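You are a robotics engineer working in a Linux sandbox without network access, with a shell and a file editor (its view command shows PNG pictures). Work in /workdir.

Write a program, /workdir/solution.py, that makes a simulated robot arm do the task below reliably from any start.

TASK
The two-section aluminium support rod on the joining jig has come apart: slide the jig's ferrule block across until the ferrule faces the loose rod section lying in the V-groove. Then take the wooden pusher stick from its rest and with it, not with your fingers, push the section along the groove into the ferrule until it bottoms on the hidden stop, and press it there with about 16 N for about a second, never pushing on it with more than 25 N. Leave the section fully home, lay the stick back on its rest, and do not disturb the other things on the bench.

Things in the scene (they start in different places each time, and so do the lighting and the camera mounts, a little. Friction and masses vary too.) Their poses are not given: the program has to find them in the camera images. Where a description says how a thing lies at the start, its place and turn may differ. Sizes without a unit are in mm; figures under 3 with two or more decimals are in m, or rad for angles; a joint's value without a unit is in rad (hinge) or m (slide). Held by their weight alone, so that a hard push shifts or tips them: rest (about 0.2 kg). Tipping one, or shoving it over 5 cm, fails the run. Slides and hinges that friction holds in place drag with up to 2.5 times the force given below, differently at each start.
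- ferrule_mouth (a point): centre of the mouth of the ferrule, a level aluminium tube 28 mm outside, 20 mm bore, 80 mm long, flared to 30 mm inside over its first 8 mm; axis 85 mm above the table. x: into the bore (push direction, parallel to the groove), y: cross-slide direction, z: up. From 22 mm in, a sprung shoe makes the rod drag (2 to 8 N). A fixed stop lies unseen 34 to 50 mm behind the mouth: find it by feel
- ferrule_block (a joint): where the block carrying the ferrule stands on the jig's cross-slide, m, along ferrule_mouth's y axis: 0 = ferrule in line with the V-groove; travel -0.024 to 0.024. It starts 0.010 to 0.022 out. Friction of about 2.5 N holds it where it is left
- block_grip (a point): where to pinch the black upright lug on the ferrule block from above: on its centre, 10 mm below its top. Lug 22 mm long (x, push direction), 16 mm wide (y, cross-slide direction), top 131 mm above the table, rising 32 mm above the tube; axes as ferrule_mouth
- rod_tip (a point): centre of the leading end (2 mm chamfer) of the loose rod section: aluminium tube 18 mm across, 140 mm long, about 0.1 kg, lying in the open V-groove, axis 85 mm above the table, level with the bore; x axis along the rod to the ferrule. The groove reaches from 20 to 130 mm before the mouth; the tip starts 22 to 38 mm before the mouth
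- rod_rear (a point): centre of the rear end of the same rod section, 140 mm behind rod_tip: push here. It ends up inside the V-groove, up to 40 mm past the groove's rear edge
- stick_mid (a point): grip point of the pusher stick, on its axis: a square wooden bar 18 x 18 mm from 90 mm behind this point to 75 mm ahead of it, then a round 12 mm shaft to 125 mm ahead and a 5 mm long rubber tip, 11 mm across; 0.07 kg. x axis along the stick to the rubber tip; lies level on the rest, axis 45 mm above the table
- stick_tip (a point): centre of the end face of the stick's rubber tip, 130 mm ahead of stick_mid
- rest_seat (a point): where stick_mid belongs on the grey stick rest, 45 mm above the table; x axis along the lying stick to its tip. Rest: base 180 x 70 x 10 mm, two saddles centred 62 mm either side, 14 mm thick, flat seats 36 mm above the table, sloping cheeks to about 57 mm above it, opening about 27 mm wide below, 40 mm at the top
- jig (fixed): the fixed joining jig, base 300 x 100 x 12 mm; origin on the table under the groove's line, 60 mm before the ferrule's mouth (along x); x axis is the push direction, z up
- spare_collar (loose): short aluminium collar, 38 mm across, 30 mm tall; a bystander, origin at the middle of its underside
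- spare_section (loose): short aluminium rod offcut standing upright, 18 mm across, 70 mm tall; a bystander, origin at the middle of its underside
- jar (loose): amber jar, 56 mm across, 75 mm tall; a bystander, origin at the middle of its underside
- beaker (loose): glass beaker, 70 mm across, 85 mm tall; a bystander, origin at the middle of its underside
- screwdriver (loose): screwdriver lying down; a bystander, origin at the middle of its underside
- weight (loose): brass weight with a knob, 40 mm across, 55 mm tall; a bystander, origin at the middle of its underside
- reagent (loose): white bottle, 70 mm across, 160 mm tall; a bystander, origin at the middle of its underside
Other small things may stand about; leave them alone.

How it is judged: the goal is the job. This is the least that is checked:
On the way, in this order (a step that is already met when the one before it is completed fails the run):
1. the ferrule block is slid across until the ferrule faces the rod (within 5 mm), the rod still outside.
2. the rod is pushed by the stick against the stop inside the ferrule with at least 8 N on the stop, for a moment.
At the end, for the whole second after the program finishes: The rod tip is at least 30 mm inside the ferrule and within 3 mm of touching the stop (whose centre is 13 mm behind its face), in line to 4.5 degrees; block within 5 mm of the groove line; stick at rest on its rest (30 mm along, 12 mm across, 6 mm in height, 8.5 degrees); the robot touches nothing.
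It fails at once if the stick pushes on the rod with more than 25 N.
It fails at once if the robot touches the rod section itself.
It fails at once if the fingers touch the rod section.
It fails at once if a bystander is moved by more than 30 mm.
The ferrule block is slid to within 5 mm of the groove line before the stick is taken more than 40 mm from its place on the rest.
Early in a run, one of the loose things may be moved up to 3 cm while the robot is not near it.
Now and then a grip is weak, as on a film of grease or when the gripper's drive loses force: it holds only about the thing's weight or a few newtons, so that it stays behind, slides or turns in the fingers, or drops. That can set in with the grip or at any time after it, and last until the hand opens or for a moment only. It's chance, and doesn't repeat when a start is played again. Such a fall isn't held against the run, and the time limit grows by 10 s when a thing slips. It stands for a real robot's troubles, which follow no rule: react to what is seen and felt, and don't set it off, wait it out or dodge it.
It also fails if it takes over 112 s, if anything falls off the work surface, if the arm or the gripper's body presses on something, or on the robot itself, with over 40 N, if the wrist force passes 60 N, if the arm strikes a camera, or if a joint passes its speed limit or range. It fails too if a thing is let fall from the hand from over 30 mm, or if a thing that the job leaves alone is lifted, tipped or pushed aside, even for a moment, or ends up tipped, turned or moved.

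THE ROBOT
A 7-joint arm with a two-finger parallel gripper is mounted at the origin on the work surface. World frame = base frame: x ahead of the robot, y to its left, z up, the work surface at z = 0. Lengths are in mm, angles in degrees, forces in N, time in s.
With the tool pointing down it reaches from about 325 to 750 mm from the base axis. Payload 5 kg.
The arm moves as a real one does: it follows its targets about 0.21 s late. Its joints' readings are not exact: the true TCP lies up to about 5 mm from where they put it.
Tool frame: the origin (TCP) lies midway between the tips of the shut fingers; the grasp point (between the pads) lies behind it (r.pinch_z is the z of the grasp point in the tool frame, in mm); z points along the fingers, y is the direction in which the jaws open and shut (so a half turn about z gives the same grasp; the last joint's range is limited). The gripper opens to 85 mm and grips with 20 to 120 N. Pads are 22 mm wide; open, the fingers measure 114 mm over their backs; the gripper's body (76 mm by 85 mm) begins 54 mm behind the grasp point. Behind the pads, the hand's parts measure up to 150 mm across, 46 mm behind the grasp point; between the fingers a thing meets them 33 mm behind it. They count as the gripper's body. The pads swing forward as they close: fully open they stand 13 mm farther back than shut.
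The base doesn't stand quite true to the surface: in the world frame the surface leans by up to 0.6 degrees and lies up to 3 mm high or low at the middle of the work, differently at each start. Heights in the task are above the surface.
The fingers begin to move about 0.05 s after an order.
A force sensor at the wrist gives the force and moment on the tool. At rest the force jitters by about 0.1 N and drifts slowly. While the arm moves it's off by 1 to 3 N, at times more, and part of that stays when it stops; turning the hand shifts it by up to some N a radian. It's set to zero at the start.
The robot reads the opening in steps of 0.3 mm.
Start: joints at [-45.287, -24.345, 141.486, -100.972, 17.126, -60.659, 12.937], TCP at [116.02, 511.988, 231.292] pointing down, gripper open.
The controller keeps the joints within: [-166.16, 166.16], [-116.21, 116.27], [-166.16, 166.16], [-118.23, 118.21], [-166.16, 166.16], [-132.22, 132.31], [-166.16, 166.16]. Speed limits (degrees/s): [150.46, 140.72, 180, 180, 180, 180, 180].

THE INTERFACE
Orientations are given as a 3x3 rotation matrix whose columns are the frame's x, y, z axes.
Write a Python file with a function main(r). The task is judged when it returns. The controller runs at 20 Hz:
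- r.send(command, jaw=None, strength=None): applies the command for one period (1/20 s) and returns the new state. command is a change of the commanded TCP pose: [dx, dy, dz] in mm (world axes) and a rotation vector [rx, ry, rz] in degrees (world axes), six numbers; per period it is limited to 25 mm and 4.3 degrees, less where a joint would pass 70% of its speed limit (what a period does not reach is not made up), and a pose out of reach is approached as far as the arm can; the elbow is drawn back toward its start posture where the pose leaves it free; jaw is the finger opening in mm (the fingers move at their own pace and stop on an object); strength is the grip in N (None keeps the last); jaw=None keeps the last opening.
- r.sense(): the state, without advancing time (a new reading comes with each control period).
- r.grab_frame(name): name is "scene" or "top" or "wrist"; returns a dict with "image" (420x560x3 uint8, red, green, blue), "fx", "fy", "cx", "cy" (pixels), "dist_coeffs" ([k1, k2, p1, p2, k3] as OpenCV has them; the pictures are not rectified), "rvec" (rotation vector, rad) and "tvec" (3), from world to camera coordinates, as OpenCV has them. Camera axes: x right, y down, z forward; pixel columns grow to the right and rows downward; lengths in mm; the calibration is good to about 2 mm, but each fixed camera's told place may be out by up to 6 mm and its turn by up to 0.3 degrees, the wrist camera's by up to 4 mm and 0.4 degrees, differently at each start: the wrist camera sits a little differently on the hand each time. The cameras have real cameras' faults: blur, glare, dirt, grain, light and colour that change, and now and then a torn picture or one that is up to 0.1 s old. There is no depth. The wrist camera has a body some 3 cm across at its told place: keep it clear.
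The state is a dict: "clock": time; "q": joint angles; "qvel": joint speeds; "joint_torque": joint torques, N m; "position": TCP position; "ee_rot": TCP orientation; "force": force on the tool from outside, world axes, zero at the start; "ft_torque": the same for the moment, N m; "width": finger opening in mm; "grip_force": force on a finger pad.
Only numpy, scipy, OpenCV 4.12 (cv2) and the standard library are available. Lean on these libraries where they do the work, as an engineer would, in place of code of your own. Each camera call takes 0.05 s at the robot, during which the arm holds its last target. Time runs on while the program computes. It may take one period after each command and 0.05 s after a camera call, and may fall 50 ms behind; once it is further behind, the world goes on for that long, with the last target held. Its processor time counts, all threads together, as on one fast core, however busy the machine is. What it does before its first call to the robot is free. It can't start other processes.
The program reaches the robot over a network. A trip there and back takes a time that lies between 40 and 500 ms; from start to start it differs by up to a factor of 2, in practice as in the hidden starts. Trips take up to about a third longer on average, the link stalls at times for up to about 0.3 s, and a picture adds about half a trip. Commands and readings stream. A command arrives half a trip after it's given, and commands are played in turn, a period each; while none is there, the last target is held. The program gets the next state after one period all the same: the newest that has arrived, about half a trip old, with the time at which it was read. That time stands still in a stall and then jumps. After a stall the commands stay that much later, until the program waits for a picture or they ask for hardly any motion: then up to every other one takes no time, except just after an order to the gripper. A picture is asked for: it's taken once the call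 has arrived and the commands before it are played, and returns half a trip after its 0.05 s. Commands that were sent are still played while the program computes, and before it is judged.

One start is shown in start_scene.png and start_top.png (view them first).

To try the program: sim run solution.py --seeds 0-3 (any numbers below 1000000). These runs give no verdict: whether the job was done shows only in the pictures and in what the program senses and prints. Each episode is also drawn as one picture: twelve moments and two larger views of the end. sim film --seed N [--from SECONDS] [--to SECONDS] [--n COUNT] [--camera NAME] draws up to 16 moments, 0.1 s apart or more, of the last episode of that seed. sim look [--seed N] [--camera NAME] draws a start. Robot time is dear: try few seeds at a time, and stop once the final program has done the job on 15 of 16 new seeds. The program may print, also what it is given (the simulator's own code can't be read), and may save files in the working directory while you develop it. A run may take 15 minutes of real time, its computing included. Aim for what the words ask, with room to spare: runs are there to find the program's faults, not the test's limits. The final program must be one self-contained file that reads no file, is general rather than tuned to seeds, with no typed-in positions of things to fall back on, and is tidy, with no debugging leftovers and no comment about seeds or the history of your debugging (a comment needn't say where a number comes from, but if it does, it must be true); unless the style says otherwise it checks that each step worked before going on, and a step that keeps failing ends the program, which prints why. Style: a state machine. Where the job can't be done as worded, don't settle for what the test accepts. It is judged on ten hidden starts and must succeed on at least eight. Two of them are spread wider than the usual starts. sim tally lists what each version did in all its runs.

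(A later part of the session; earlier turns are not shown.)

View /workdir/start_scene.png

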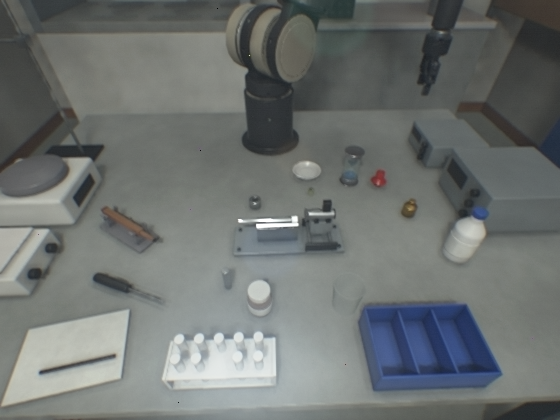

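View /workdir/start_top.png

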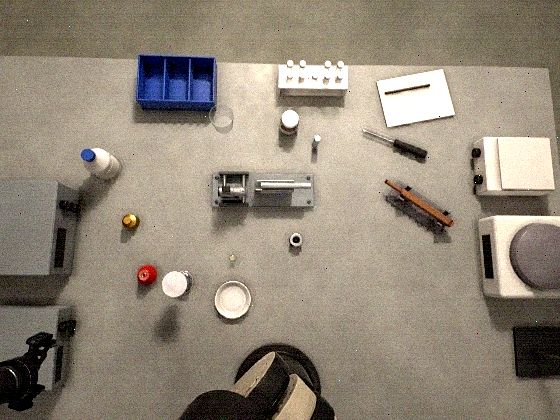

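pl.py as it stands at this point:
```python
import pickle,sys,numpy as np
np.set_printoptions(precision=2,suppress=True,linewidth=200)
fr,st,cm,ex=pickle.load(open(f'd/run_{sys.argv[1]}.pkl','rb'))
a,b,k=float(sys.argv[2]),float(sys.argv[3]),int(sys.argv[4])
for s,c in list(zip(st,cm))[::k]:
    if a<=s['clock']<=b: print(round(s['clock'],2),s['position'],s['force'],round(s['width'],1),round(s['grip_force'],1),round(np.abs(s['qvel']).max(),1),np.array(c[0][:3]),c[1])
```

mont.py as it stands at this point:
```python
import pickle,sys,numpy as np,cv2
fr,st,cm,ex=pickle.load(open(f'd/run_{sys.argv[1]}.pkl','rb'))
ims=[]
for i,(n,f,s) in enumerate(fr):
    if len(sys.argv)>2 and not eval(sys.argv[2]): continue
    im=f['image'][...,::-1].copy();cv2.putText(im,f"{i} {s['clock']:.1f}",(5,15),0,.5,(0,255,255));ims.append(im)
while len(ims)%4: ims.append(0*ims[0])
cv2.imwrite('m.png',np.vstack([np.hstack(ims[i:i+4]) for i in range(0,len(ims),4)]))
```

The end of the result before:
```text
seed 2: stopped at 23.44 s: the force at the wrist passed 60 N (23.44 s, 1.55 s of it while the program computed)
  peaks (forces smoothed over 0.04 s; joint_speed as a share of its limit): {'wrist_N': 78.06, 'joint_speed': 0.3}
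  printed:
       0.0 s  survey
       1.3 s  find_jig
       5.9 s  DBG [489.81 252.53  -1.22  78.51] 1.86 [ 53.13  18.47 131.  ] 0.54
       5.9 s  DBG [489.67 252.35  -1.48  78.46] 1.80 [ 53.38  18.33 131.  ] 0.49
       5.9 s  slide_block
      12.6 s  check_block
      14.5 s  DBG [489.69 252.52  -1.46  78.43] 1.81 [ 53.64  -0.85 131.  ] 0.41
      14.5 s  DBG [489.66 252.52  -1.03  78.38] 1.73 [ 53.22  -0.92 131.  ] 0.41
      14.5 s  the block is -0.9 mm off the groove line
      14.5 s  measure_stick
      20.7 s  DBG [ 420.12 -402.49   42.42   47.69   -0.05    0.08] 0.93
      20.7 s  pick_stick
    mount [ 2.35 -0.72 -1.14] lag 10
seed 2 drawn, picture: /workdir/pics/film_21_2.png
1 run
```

```bash
cd /workdir; python3 pl.py 2 20.5 24 1 | cut -c1-90; python3 mont.py 2 'i>2'
```

View /workdir/pics/film_21_2.png

View /workdir/m.png

```text
20.5 [ 446.79 -384.2   190.24] [-0.12 -0.1  -0.18] 84.9 0.0 2.3 [0. 0. 0.] None
20.54 [ 446.58 -384.29  189.8 ] [-0.02 -0.47 -0.52] 84.9 0.0 1.4 [0. 0. 0.] None
20.61 [ 446.42 -384.36  189.53] [-0.05 -0.32 -0.2 ] 84.9 0.0 0.3 [0. 0. 0.] None
20.66 [ 446.43 -384.41  189.59] [-0.04 -0.36 -0.15] 84.9 0.0 0.1 [0. 0. 0.] None
20.71 [ 446.45 -384.44  189.65] [ 0.03 -0.34 -0.18] 84.9 0.0 0.2 [0. 0. 0.] None
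21.57 [ 446.69 -384.41  190.15] [-0.24 -0.34 -0.27] 84.9 0.0 0.1 [0. 0. 0.] 36.0
21.62 [ 446.7  -384.42  190.15] [-0.14 -0.26 -0.14] 84.9 0.0 0.1 [-0.21 -0.14 -0.98] None
21.68 [ 446.7  -384.4   190.15] [-0.12 -0.33 -0.22] 84.9 0.0 0.1 [-0.61 -0.41 -2.81] None
21.72 [ 446.7  -384.4   190.15] [-0.14 -0.45 -0.02] 84.9 0.0 0.1 [-0.96 -0.64 -4.41] None
21.77 [ 446.7  -384.4   190.14] [-0.11 -0.4  -0.3 ] 81.5 0.0 0.1 [-1.26 -0.84 -5.81] None
21.82 [ 446.7  -384.4   190.15] [-0.12 -0.35 -0.2 ] 74.9 0.0 0.3 [-1.52 -1.01 -6.99] None
21.88 [ 446.86 -384.29  190.11] [ 0.04 -0.86  0.07] 66.9 0.0 1.3 [-1.73 -1.15 -7.95] None
21.92 [ 447.09 -384.12  189.86] [ 0.21 -0.62  0.38] 60.9 0.0 2.9 [-1.89 -1.26 -8.7 ] None
21.98 [ 447.15 -384.22  188.39] [ 0.12 -1.09  0.59] 52.3 0.0 6.0 [-2.01 -1.34 -9.24] None
22.02 [ 446.84 -384.15  186.27] [ 0.56 -1.27  0.73] 46.0 0.0 9.0 [-2.08 -1.39 -9.56] None
22.07 [ 445.98 -384.    182.54] [ 0.63 -0.89  0.99] 38.3 0.0 12.0 [-2.1  -1.4  -9.67] None
22.12 [ 444.45 -383.95  176.67] [ 0.04 -0.44  1.18] 36.0 0.0 15.5 [-2.08 -1.39 -9.56] None
22.17 [ 443.17 -383.95  171.47] [-0.45 -0.62  1.25] 36.0 0.0 18.4 [-2.01 -1.34 -9.24] None
22.22 [ 441.35 -383.92  164.24] [ 0.53 -0.67  0.65] 36.0 0.0 21.2 [-1.89 -1.26 -8.7 ] None
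22.27 [ 439.32 -383.78  156.17] [-0.26 -1.04  0.4 ] 36.0 0.0 24.0 [-1.73 -1.15 -7.95] None
22.32 [ 437.16 -383.58  147.54] [-0.05 -0.57  0.25] 36.0 0.0 26.4 [-1.52 -1.01 -6.99] None
22.38 [ 434.54 -383.25  137.05] [ 0.67 -1.03  0.66] 36.0 0.0 28.5 [-1.26 -0.84 -5.81] None
22.42 [ 432.63 -383.    129.44] [-0.39 -0.99  0.43] 36.0 0.0 29.5 [-0.96 -0.64 -4.41] None
22.47 [ 430.33 -382.69  120.33] [-0.38 -0.8  -0.28] 36.0 0.0 30.0 [-0.61 -0.41 -2.81] None
22.52 [ 428.01 -382.42  111.41] [-0.11 -0.2  -0.67] 36.0 0.0 29.6 [-0.21 -0.14 -0.98] None
22.57 [ 425.72 -382.17  102.86] [ 0.05 -0.9  -0.38] 36.0 0.0 28.4 [ 0.    0.   -0.31] None
22.62 [ 423.51 -381.99   94.86] [-0.09 -0.76  0.51] 36.0 0.0 26.3 [ 0.    0.   -0.89] None
22.67 [ 421.44 -381.88   87.65] [-0.29 -0.58 -0.57] 36.0 0.0 23.4 [ 0.    0.   -1.39] None
22.72 [ 419.51 -381.86   81.41] [-0.4  -0.15 -0.05] 36.0 0.0 19.0 [ 0.    0.   -1.82] None
22.77 [ 417.86 -381.88   76.36] [-1.22 -0.61 -0.51] 36.0 0.0 14.8 [ 0.    0.   -2.18] None
22.82 [ 416.88 -381.78   72.8 ] [-0.15 -0.22 -0.24] 36.0 0.0 11.4 [ 0.    0.   -2.47] None
22.87 [ 416.69 -381.68   70.75] [-0.37 -0.29 -0.36] 36.0 0.0 8.5 [ 0.    0.   -2.69] None
22.93 [ 417.3  -381.67   69.71] [-0.29 -0.5  -0.03] 36.0 0.0 6.3 [ 0.    0.   -2.83] None
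22.97 [ 418.09 -381.55   69.38] [-0.58 -0.46 -0.06] 36.0 0.0 5.9 [ 0.   0.  -2.9] None
23.02 [ 419.17 -381.22   68.95] [-0.36 -0.29  0.58] 36.0 0.0 5.9 [ 0.   0.  -2.9] None
23.07 [ 420.25 -380.84   68.09] [-0.41 -0.43  0.28] 36.0 0.0 6.6 [ 0.    0.   -2.83] None
23.11 [ 420.68 -380.6    67.21] [-0.46 -0.73  0.55] 36.0 0.0 7.2 [ 0.    0.   -2.69] None
23.17 [ 421.   -380.19   64.86] [-0.16 -0.58  0.56] 36.0 0.0 8.3 [ 0.    0.   -2.47] None
23.22 [ 420.82 -379.83   62.03] [ 0.3  -0.23  0.33] 36.0 0.0 9.6 [ 0.    0.   -2.18] None
23.26 [ 420.39 -379.65   59.29] [-0.15 -0.32 -0.16] 36.0 0.0 10.8 [ 0.    0.   -1.82] None
23.32 [ 419.61 -379.7    55.24] [-0.35 -0.42  0.06] 36.0 0.0 11.7 [ 0.    0.   -1.39] None
```

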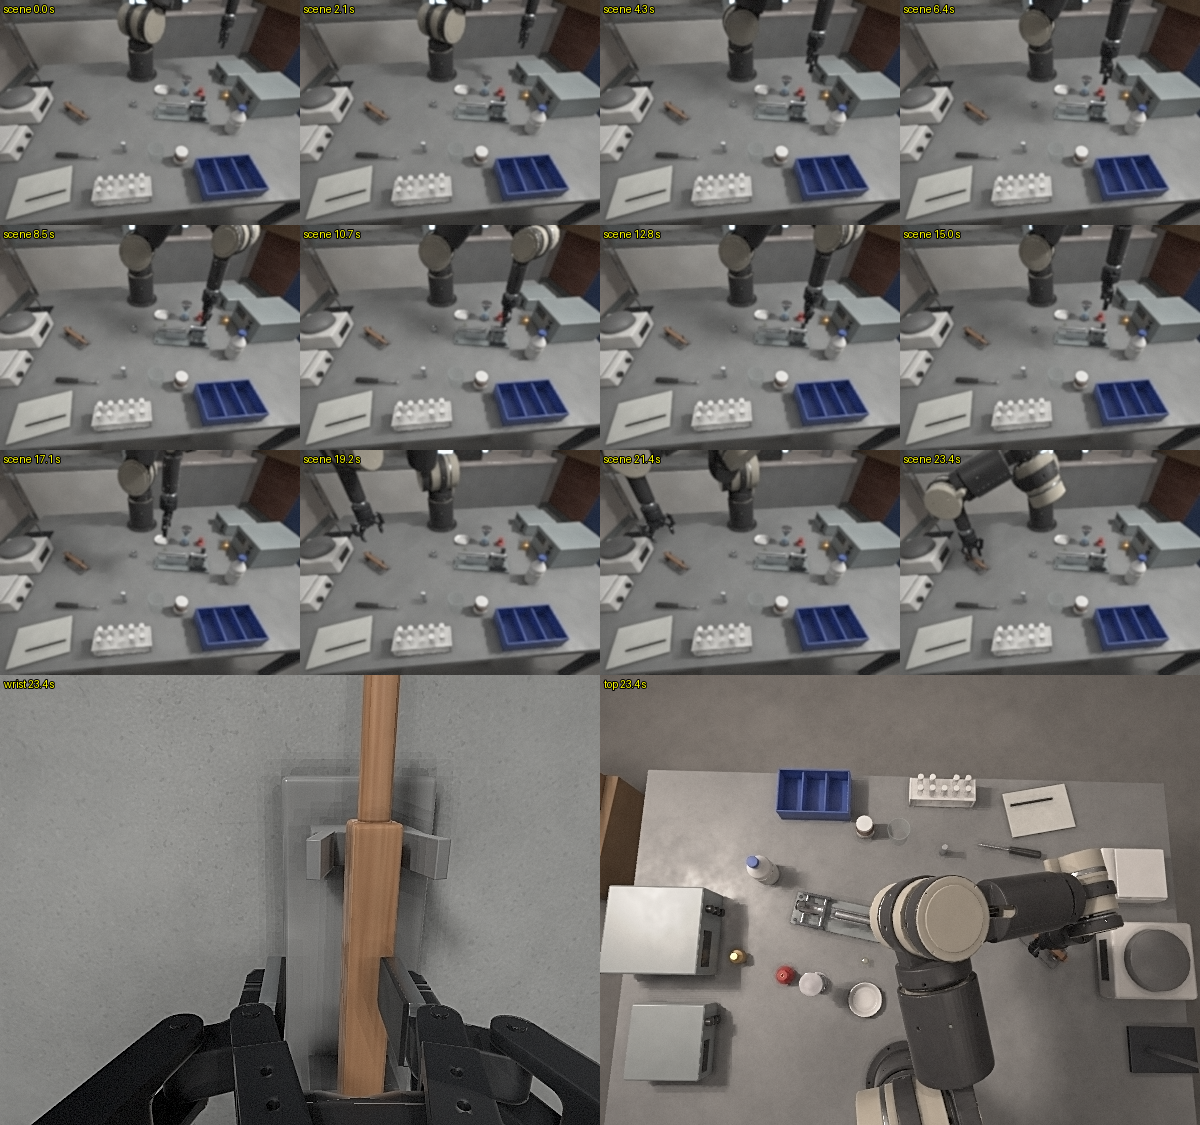

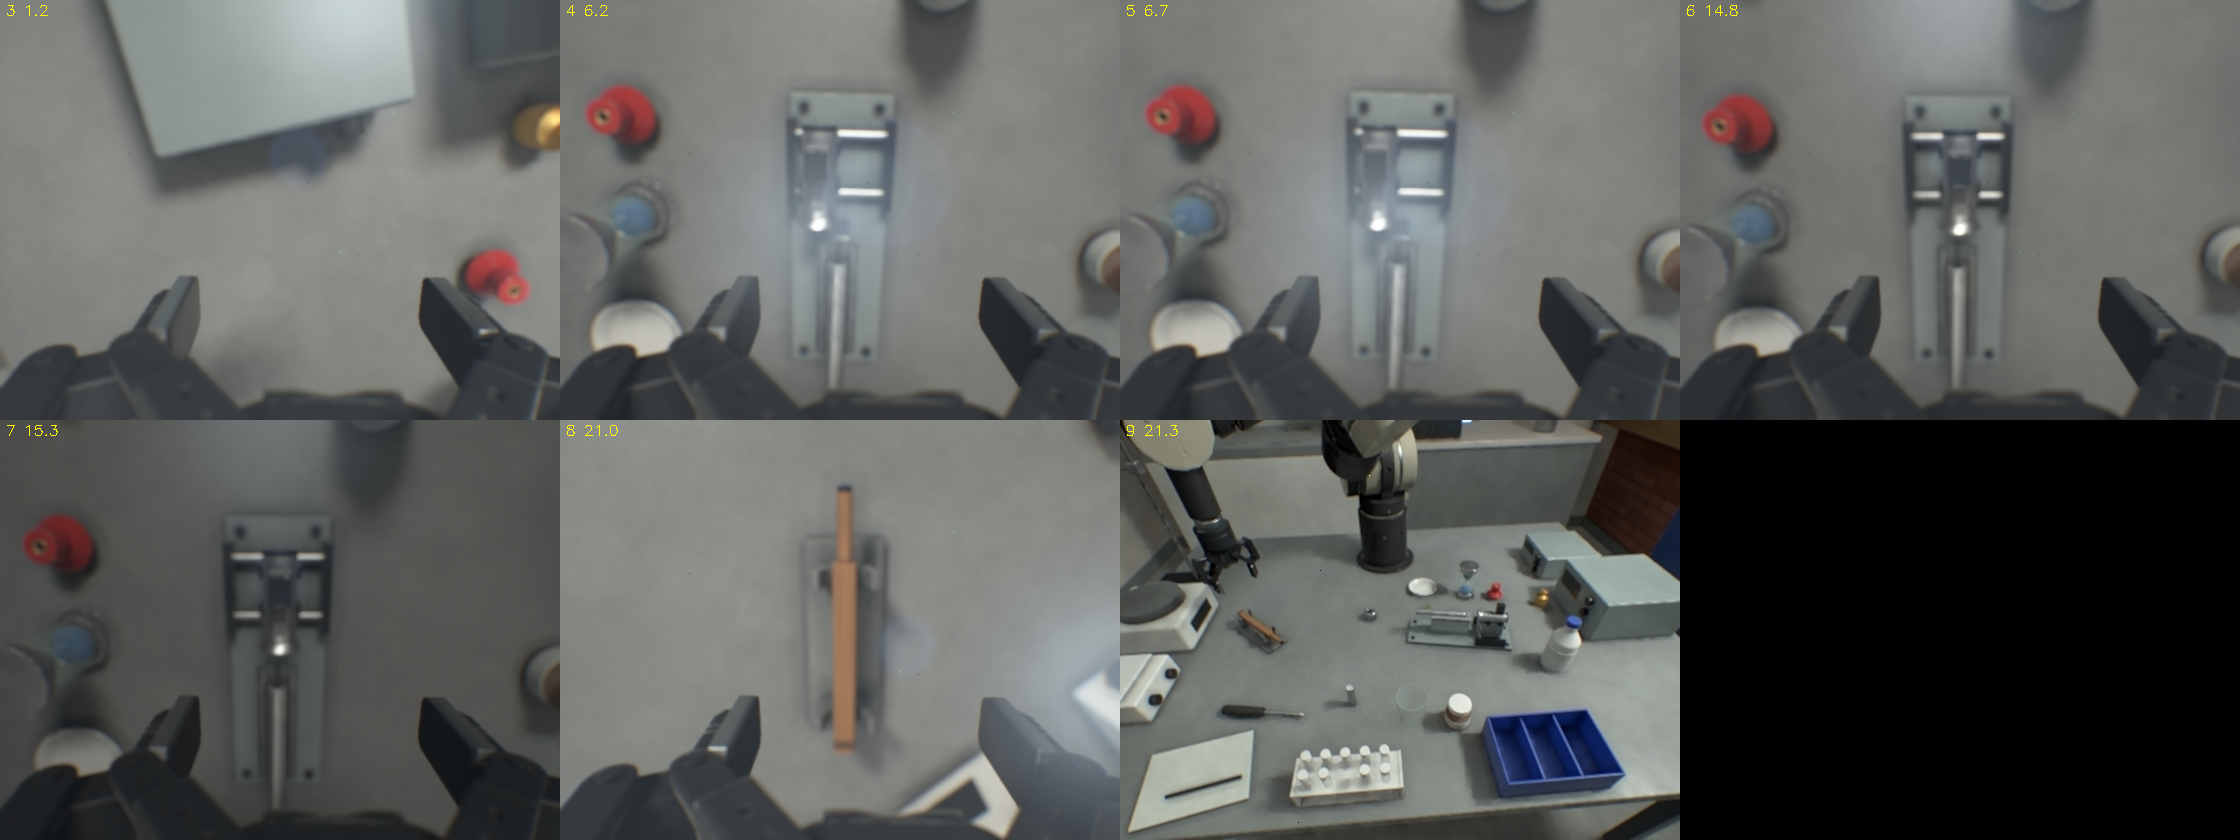

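```bash
cd /workdir; cat > pq.py <<'E'
import pickle,sys,numpy as np
from scipy.spatial.transform import Rotation as Ro
np.set_printoptions(precision=1,suppress=True,linewidth=200)
fr,st,cm,ex=pickle.load(open(f'd/run_{sys.argv[1]}.pkl','rb'))
a,b,k=float(sys.argv[2]),float(sys.argv[3]),int(sys.argv[4])
for s,c in list(zip(st,cm))[::k]:
    if a<=s['clock']<=b: print(round(s['clock'],2),s['position'],Ro.from_matrix(s['ee_rot']@np.diag([1,-1,-1])).as_euler('ZYX',degrees=True),s['q'])
E
python3 pq.py 2 0 24 6; python3 pq.py 1 18 80 30
```

```text
1.33 [116.  511.8 231.2] [77.2  0.  -0. ] [ -45.3  -24.3  141.5 -101.    17.1  -60.7   12.9]
2.38 [116.  511.8 231.2] [77.2  0.  -0. ] [ -45.3  -24.3  141.5 -101.    17.1  -60.7   12.9]
2.68 [123.3 506.9 231.1] [77.4  0.1 -0.1] [ -45.7  -23.8  141.4 -101.7   16.8  -60.5   12.2]
2.98 [151.8 490.1 232.4] [77.5 -0.   0. ] [ -47.7  -22.   140.8 -103.7   15.9  -59.9    9.6]
3.27 [195.8 463.4 233.4] [77.8 -0.   0. ] [ -51.5  -19.8  140.2 -106.    14.6  -59.3    5. ]
3.57 [252.2 429.  235. ] [78.2 -0.1  0.1] [ -58.   -18.3  139.9 -107.2   13.8  -59.2   -1.9]
3.88 [319.1 387.9 236.8] [78.6 -0.2  0. ] [ -67.9  -18.9  140.5 -106.1   13.8  -59.6  -11.5]
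4.17 [379.4 350.2 238.1] [78.9 -0.2 -0.1] [ -78.6  -21.4  142.  -102.8   14.9  -60.8  -20.9]
4.48 [436.2 314.2 239.2] [79.2 -0.1 -0.1] [-89.3 -25.  143.7 -97.7  16.3 -62.5 -29.8]
4.78 [478.4 287.1 239.8] [79.5 -0.  -0.1] [-97.3 -28.3 145.2 -92.7  17.4 -64.4 -36. ]
5.09 [500.9 273.4 239.9] [79.7  0.  -0.1] [-101.7  -30.4  146.   -89.5   18.1  -65.6  -39.3]
5.38 [503.3 274.  240.6] [80.1 -0.1 -0. ] [-102.1  -30.7  146.1  -88.9   18.3  -65.9  -39.9]
5.68 [503.7 273.4 240.1] [80.1 -0.   0. ] [-102.2  -30.9  146.   -88.8   18.3  -65.9  -40. ]
6.87 [504.2 272.7 240.1] [80. -0.  0.] [-102.2  -30.9  145.8  -88.8   18.5  -66.   -40.2]
7.16 [504.1 272.8 240.1] [80. -0.  0.] [-102.2  -30.9  145.8  -88.8   18.5  -66.   -40.2]
7.47 [500.3 280.5 222.7] [79.6 -0.2 -0. ] [-101.7  -32.1  146.4  -90.3   19.3  -63.3  -39.6]
7.77 [489.6 297.6 179.9] [79.1  0.1  0. ] [-100.8  -35.5  148.1  -92.9   21.2  -57.8  -38.5]
8.07 [483.1 308.3 151.8] [78.6  0.2  0. ] [-100.5  -38.   149.5  -94.3   22.6  -54.2  -37.8]
8.36 [482.8 311.7 139.6] [78.5 -0.3 -0. ] [-100.9  -38.8  150.4  -94.9   23.2  -52.2  -37.9]
8.67 [482.6 309.2 116.6] [78.5  0.2  0. ] [-101.8  -41.   151.7  -95.7   24.   -49.7  -38.5]
8.97 [482.8 310.4 113.5] [78.5 -0.1 -0. ] [-101.9  -41.2  152.   -95.8   24.2  -49.1  -38.6]
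9.26 [482.7 310.6 113.2] [78.5 -0.1  0. ] [-102.   -41.2  152.1  -95.8   24.2  -49.   -38.6]
9.56 [482.6 310.5 113. ] [78.5 -0.1  0. ] [-102.   -41.2  152.1  -95.8   24.1  -49.   -38.5]
9.87 [482.6 310.5 112.9] [78.5 -0.1  0. ] [-102.   -41.2  152.2  -95.8   24.1  -49.   -38.5]
10.17 [482.7 310.5 112.9] [78.5 -0.1  0. ] [-102.   -41.2  152.2  -95.8   24.1  -49.   -38.5]
10.47 [485.8 309.9 113. ] [78.4 -0.1  0. ] [-102.5  -41.4  152.3  -95.3   24.   -49.2  -38.6]
10.77 [492.2 308.6 113. ] [78.4 -0.1  0. ] [-103.4  -41.9  152.5  -94.3   23.9  -49.7  -39. ]
11.07 [498.5 307.3 113. ] [78.4 -0.1 -0. ] [-104.3  -42.4  152.7  -93.2   23.8  -50.2  -39.4]
11.37 [500.7 306.8 113. ] [78.4 -0.1 -0. ] [-104.7  -42.5  152.8  -92.8   23.7  -50.4  -39.5]
11.67 [500.7 306.9 113. ] [78.4 -0.1 -0. ] [-104.7  -42.5  152.8  -92.8   23.7  -50.4  -39.5]
11.96 [500.7 306.2 112.5] [78.5 -0.   0. ] [-104.7  -42.6  152.8  -92.8   23.7  -50.4  -39.5]
12.26 [500.7 306.4 112.6] [78.5 -0.   0. ] [-104.7  -42.6  152.9  -92.8   23.6  -50.4  -39.4]
12.57 [500.7 304.8 123.1] [78.4  0.2  0.1] [-104.4  -41.7  152.3  -92.3   23.1  -52.   -39.1]
12.87 [501.2 308.4 154. ] [78.5 -0.4 -0. ] [-103.4  -39.   150.7  -91.2   22.1  -55.2  -38.4]
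13.16 [500.9 301.3 164.7] [78.5  0.4  0.1] [-103.2  -38.2  150.   -90.8   21.5  -57.2  -38.3]
13.47 [504.7 288.2 208.2] [78.5 -0.3 -0. ] [-102.9  -34.   147.9  -89.6   19.8  -61.9  -38.4]
13.78 [506.6 276.7 235.9] [78.5 -0.2 -0. ] [-102.7  -31.6  146.5  -88.4   18.6  -65.5  -38.5]
14.07 [506.3 274.7 237.5] [78.5  0.1  0. ] [-102.6  -31.6  146.2  -88.2   18.5  -66.   -38.6]
14.37 [506.6 274.5 238.5] [78.5  0.  -0. ] [-102.6  -31.5  146.1  -88.2   18.5  -66.   -38.7]
15.5 [506.5 274.7 238.8] [78.5 -0.   0. ] [-102.6  -31.5  146.   -88.2   18.6  -66.   -38.7]
15.8 [506.6 274.3 238.8] [78.5 -0.  -0. ] [-102.6  -31.5  146.   -88.2   18.7  -66.   -38.8]
16.1 [504.8 261.9 237.4] [77.9  0.   0. ] [-102.5  -30.5  145.5  -90.    18.5  -65.3  -39.1]
16.39 [502.6 232.3 235.9] [76.5 -0.1  0. ] [-102.8  -28.2  144.5  -93.9   17.9  -63.6  -39.7]
16.71 [498.6 183.8 232.4] [74.2 -0.1 -0. ] [-103.8  -25.   142.8  -99.5   17.   -61.2  -40.9]
17.0 [493.6 127.9 228.5] [71.6 -0.1 -0. ] [-105.6  -21.7  140.8 -104.8   15.9  -59.   -42.6]
17.3 [489.1  80.7 224. ] [69.5  0.1 -0. ] [-107.9  -19.7  139.4 -108.3   15.   -57.5  -44.6]
17.6 [483.5  11.4 219.8] [66.1 -0.1 -0. ] [-113.4  -17.8  138.  -111.4   14.4  -55.9  -48.4]
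17.9 [477.1 -62.7 214.8] [62.6 -0.1 -0.1] [-121.9  -18.   137.8 -112.4   14.8  -54.8  -54. ]
18.19 [ 469.6 -134.5  209.3] [59.2 -0.  -0. ] [-132.5  -20.3  139.  -110.9   16.2  -54.5  -60.5]
18.49 [ 463.2 -204.8  204.2] [55.9  0.  -0.1] [-144.2  -24.   141.1 -107.3   18.   -54.9  -67. ]
18.79 [ 456.7 -268.   199.4] [52.9  0.1 -0.1] [-154.9  -28.1  143.2 -102.2   19.7  -56.2  -72.5]
18.97 [ 453.3 -300.2  197.1] [51.3  0.  -0.1] [-160.1  -30.5  143.9  -99.1   20.8  -57.1  -75.3]
19.4 [ 446.3 -357.3  191.8] [48.5  0.   0.1] [-165.6  -39.7  135.9  -91.9   30.5  -61.2  -86.8]
19.71 [ 443.9 -379.2  191.5] [47.3 -0.2  0.2] [-166.1  -49.9  122.9  -87.2   44.3  -67.6  -98.7]
20.0 [ 442.3 -386.   185.2] [47.3  0.9  0.5] [-166.1  -57.4  115.   -85.3   52.5  -72.2 -105. ]
20.3 [ 448.2 -384.   193.7] [47.5 -0.5 -0.3] [-166.1  -56.6  114.3  -85.    53.3  -72.7 -105.6]
20.61 [ 446.4 -384.4  189.5] [47.5  0.   0.1] [-166.1  -57.3  114.3  -85.    53.4  -72.7 -105.7]
21.72 [ 446.7 -384.4  190.1] [47.5 -0.  -0. ] [-166.1  -57.2  114.2  -85.    53.4  -72.8 -105.7]
22.02 [ 446.8 -384.1  186.3] [47.6 -0.2 -0.2] [-166.1  -57.5  114.2  -85.5   54.1  -72.3 -106.4]
22.32 [ 437.2 -383.6  147.5] [47.6  0.1 -0.3] [-166.1  -61.9  113.6  -89.    59.5  -69.5 -111.3]
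22.62 [ 423.5 -382.    94.9] [47.6  0.7 -0.4] [-166.1  -69.1  112.6  -93.1   68.2  -67.2 -118.3]
22.93 [ 417.3 -381.7   69.7] [47.7  1.1 -0.6] [-166.1  -73.   111.9  -94.8   72.9  -66.6 -121.8]
23.22 [ 420.8 -379.8   62. ] [47.7  0.5 -1.1] [-166.1  -73.9  111.8  -95.2   74.9  -66.4 -122.9]
18.76 [539.2 247.8 112. ] [102.1   0.    0. ] [-112.2  -43.3  153.3  -91.2   23.4  -51.1  -69.7]
20.26 [559.2 212.7 246.2] [102.   -0.1  -0.1] [-113.3  -34.1  147.5  -82.1   18.9  -69.1  -70.1]
22.23 [549.1 148.3 240.3] [94.2 -0.1 -0. ] [-114.2  -30.7  144.2  -89.9   19.2  -65.6  -68.4]
23.73 [ 495.7 -164.6  193.5] [55.  0.  0.] [-140.   -30.   138.1 -103.7   23.9  -55.5  -66.8]
25.99 [ 493.3 -185.2  186. ] [52.6 -0.1 -0.1] [-144.1  -30.3  140.9 -103.4   23.1  -54.3  -65.7]
27.49 [ 474.5 -202.3   65.5] [53.5 -0.1 -0. ] [-153.9  -40.8  152.9 -109.1   29.8  -37.   -73.2]
28.99 [ 473.8 -202.8   63.9] [53.5 -0.   0. ] [-154.   -41.   153.  -109.1   29.8  -36.9  -73.1]
30.49 [ 473.8 -202.8   61.5] [53.5 -0.   0. ] [-154.2  -41.2  153.3 -109.2   29.8  -36.6  -73.2]
31.99 [ 473.8 -202.8   59.1] [53.5 -0.   0. ] [-154.4  -41.5  153.6 -109.2   29.9  -36.3  -73.2]
33.49 [ 473.8 -202.8   56.7] [53.5 -0.   0. ] [-154.6  -41.7  153.9 -109.2   30.   -36.   -73.2]
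34.98 [ 473.6 -203.3   69.1] [53.4 -0.   0. ] [-153.8  -40.4  152.7 -109.2   29.3  -37.5  -72.7]
36.49 [ 472.5 -203.5   40.7] [53.5  0.2  0.1] [-155.6  -43.5  155.4 -109.1   30.7  -34.2  -73.7]
38.71 [ 473.9 -202.8   36.9] [53.4 -0.   0. ] [-155.9  -43.9  155.9 -109.1   30.9  -33.6  -73.8]
40.88 [ 473.8 -202.9  100.2] [53.5 -0.   0. ] [-151.7  -36.9  149.8 -108.9   27.2  -41.4  -71.3]
42.38 [ 614.4 -121.6   95.5] [100.6  -0.    0.2] [-154.7  -46.5  161.2  -83.6   17.1  -52.9  -99. ]
44.58 [ 619.3 -119.5   74.8] [102.2  -0.    0. ] [-153.7  -49.5  159.3  -83.2   20.3  -51.  -102.9]
46.09 [612.1 -85.6  74.8] [102.2  -0.    0. ] [-149.   -48.6  157.5  -86.3   22.1  -49.5 -101.3]
48.28 [604.7 -50.9  74.9] [102.2  -0.    0. ] [-144.5  -47.7  156.5  -89.    23.4  -48.2  -99.1]
49.78 [604.1 -49.2  74.7] [102.2  -0.    0. ] [-144.2  -47.7  156.2  -89.1   23.6  -48.2  -99.2]
51.27 [603.6 -46.3  74.8] [102.2  -0.    0. ] [-143.8  -47.7  156.1  -89.3   23.8  -48.1  -99. ]
52.78 [603.  -43.1  74.8] [102.2  -0.    0. ] [-143.4  -47.6  156.   -89.5   23.9  -48.   -98.9]
54.28 [602.4 -40.8  74.8] [102.2  -0.    0. ] [-143.1  -47.5  155.9  -89.7   24.   -47.9  -98.7]
55.77 [602.1 -39.3  74.8] [102.2  -0.    0. ] [-142.9  -47.5  155.9  -89.8   24.   -47.9  -98.6]
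57.28 [601.7 -37.8  74.8] [102.2  -0.    0. ] [-142.7  -47.5  155.9  -89.9   24.   -47.8  -98.4]
58.77 [601.4 -36.4  74.8] [102.2  -0.    0. ] [-142.6  -47.4  155.9  -90.    24.   -47.8  -98.3]
60.27 [601.1 -34.9  74.8] [102.2  -0.    0. ] [-142.4  -47.4  155.8  -90.1   24.   -47.7  -98.2]
61.77 [600.8 -33.4  74.8] [102.2  -0.    0. ] [-142.2  -47.4  155.8  -90.2   24.1  -47.7  -98.1]
63.27 [600.5 -32.   74.8] [102.2  -0.    0. ] [-142.   -47.3  155.8  -90.3   24.1  -47.7  -98. ]
64.78 [600.2 -30.7  74.8] [102.2  -0.    0. ] [-141.9  -47.3  155.8  -90.4   24.1  -47.6  -97.8]
66.28 [600.  -30.5  74.9] [102.1   0.1   0. ] [-141.7  -47.3  155.7  -90.5   24.1  -47.5  -97.7]
67.79 [600.  -30.5  74.9] [102.1   0.1   0. ] [-141.7  -47.3  155.7  -90.5   24.1  -47.5  -97.7]
69.97 [608.5 -70.2  74.6] [102.1  -0.    0. ] [-146.7  -48.4  156.3  -87.6   23.5  -49.  -100.9]
71.47 [611.8 -80.2  94.6] [102.1  -0.1  -0.2] [-147.4  -47.1  155.4  -86.3   23.   -51.5 -101.6]
72.96 [ 475.4 -202.2   97.5] [53.8 -0.1 -0.1] [-148.9  -40.6  143.4 -108.1   34.8  -42.8  -79.1]
74.47 [ 473.9 -202.6   37.7] [53.5 -0.   0. ] [-153.3  -46.3  150.4 -108.4   38.1  -35.5  -80.8]
75.96 [ 485.2 -196.8  102.6] [53.5 -0.1 -0. ] [-148.8  -40.3  144.  -106.6   33.3  -44.   -76.5]
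```

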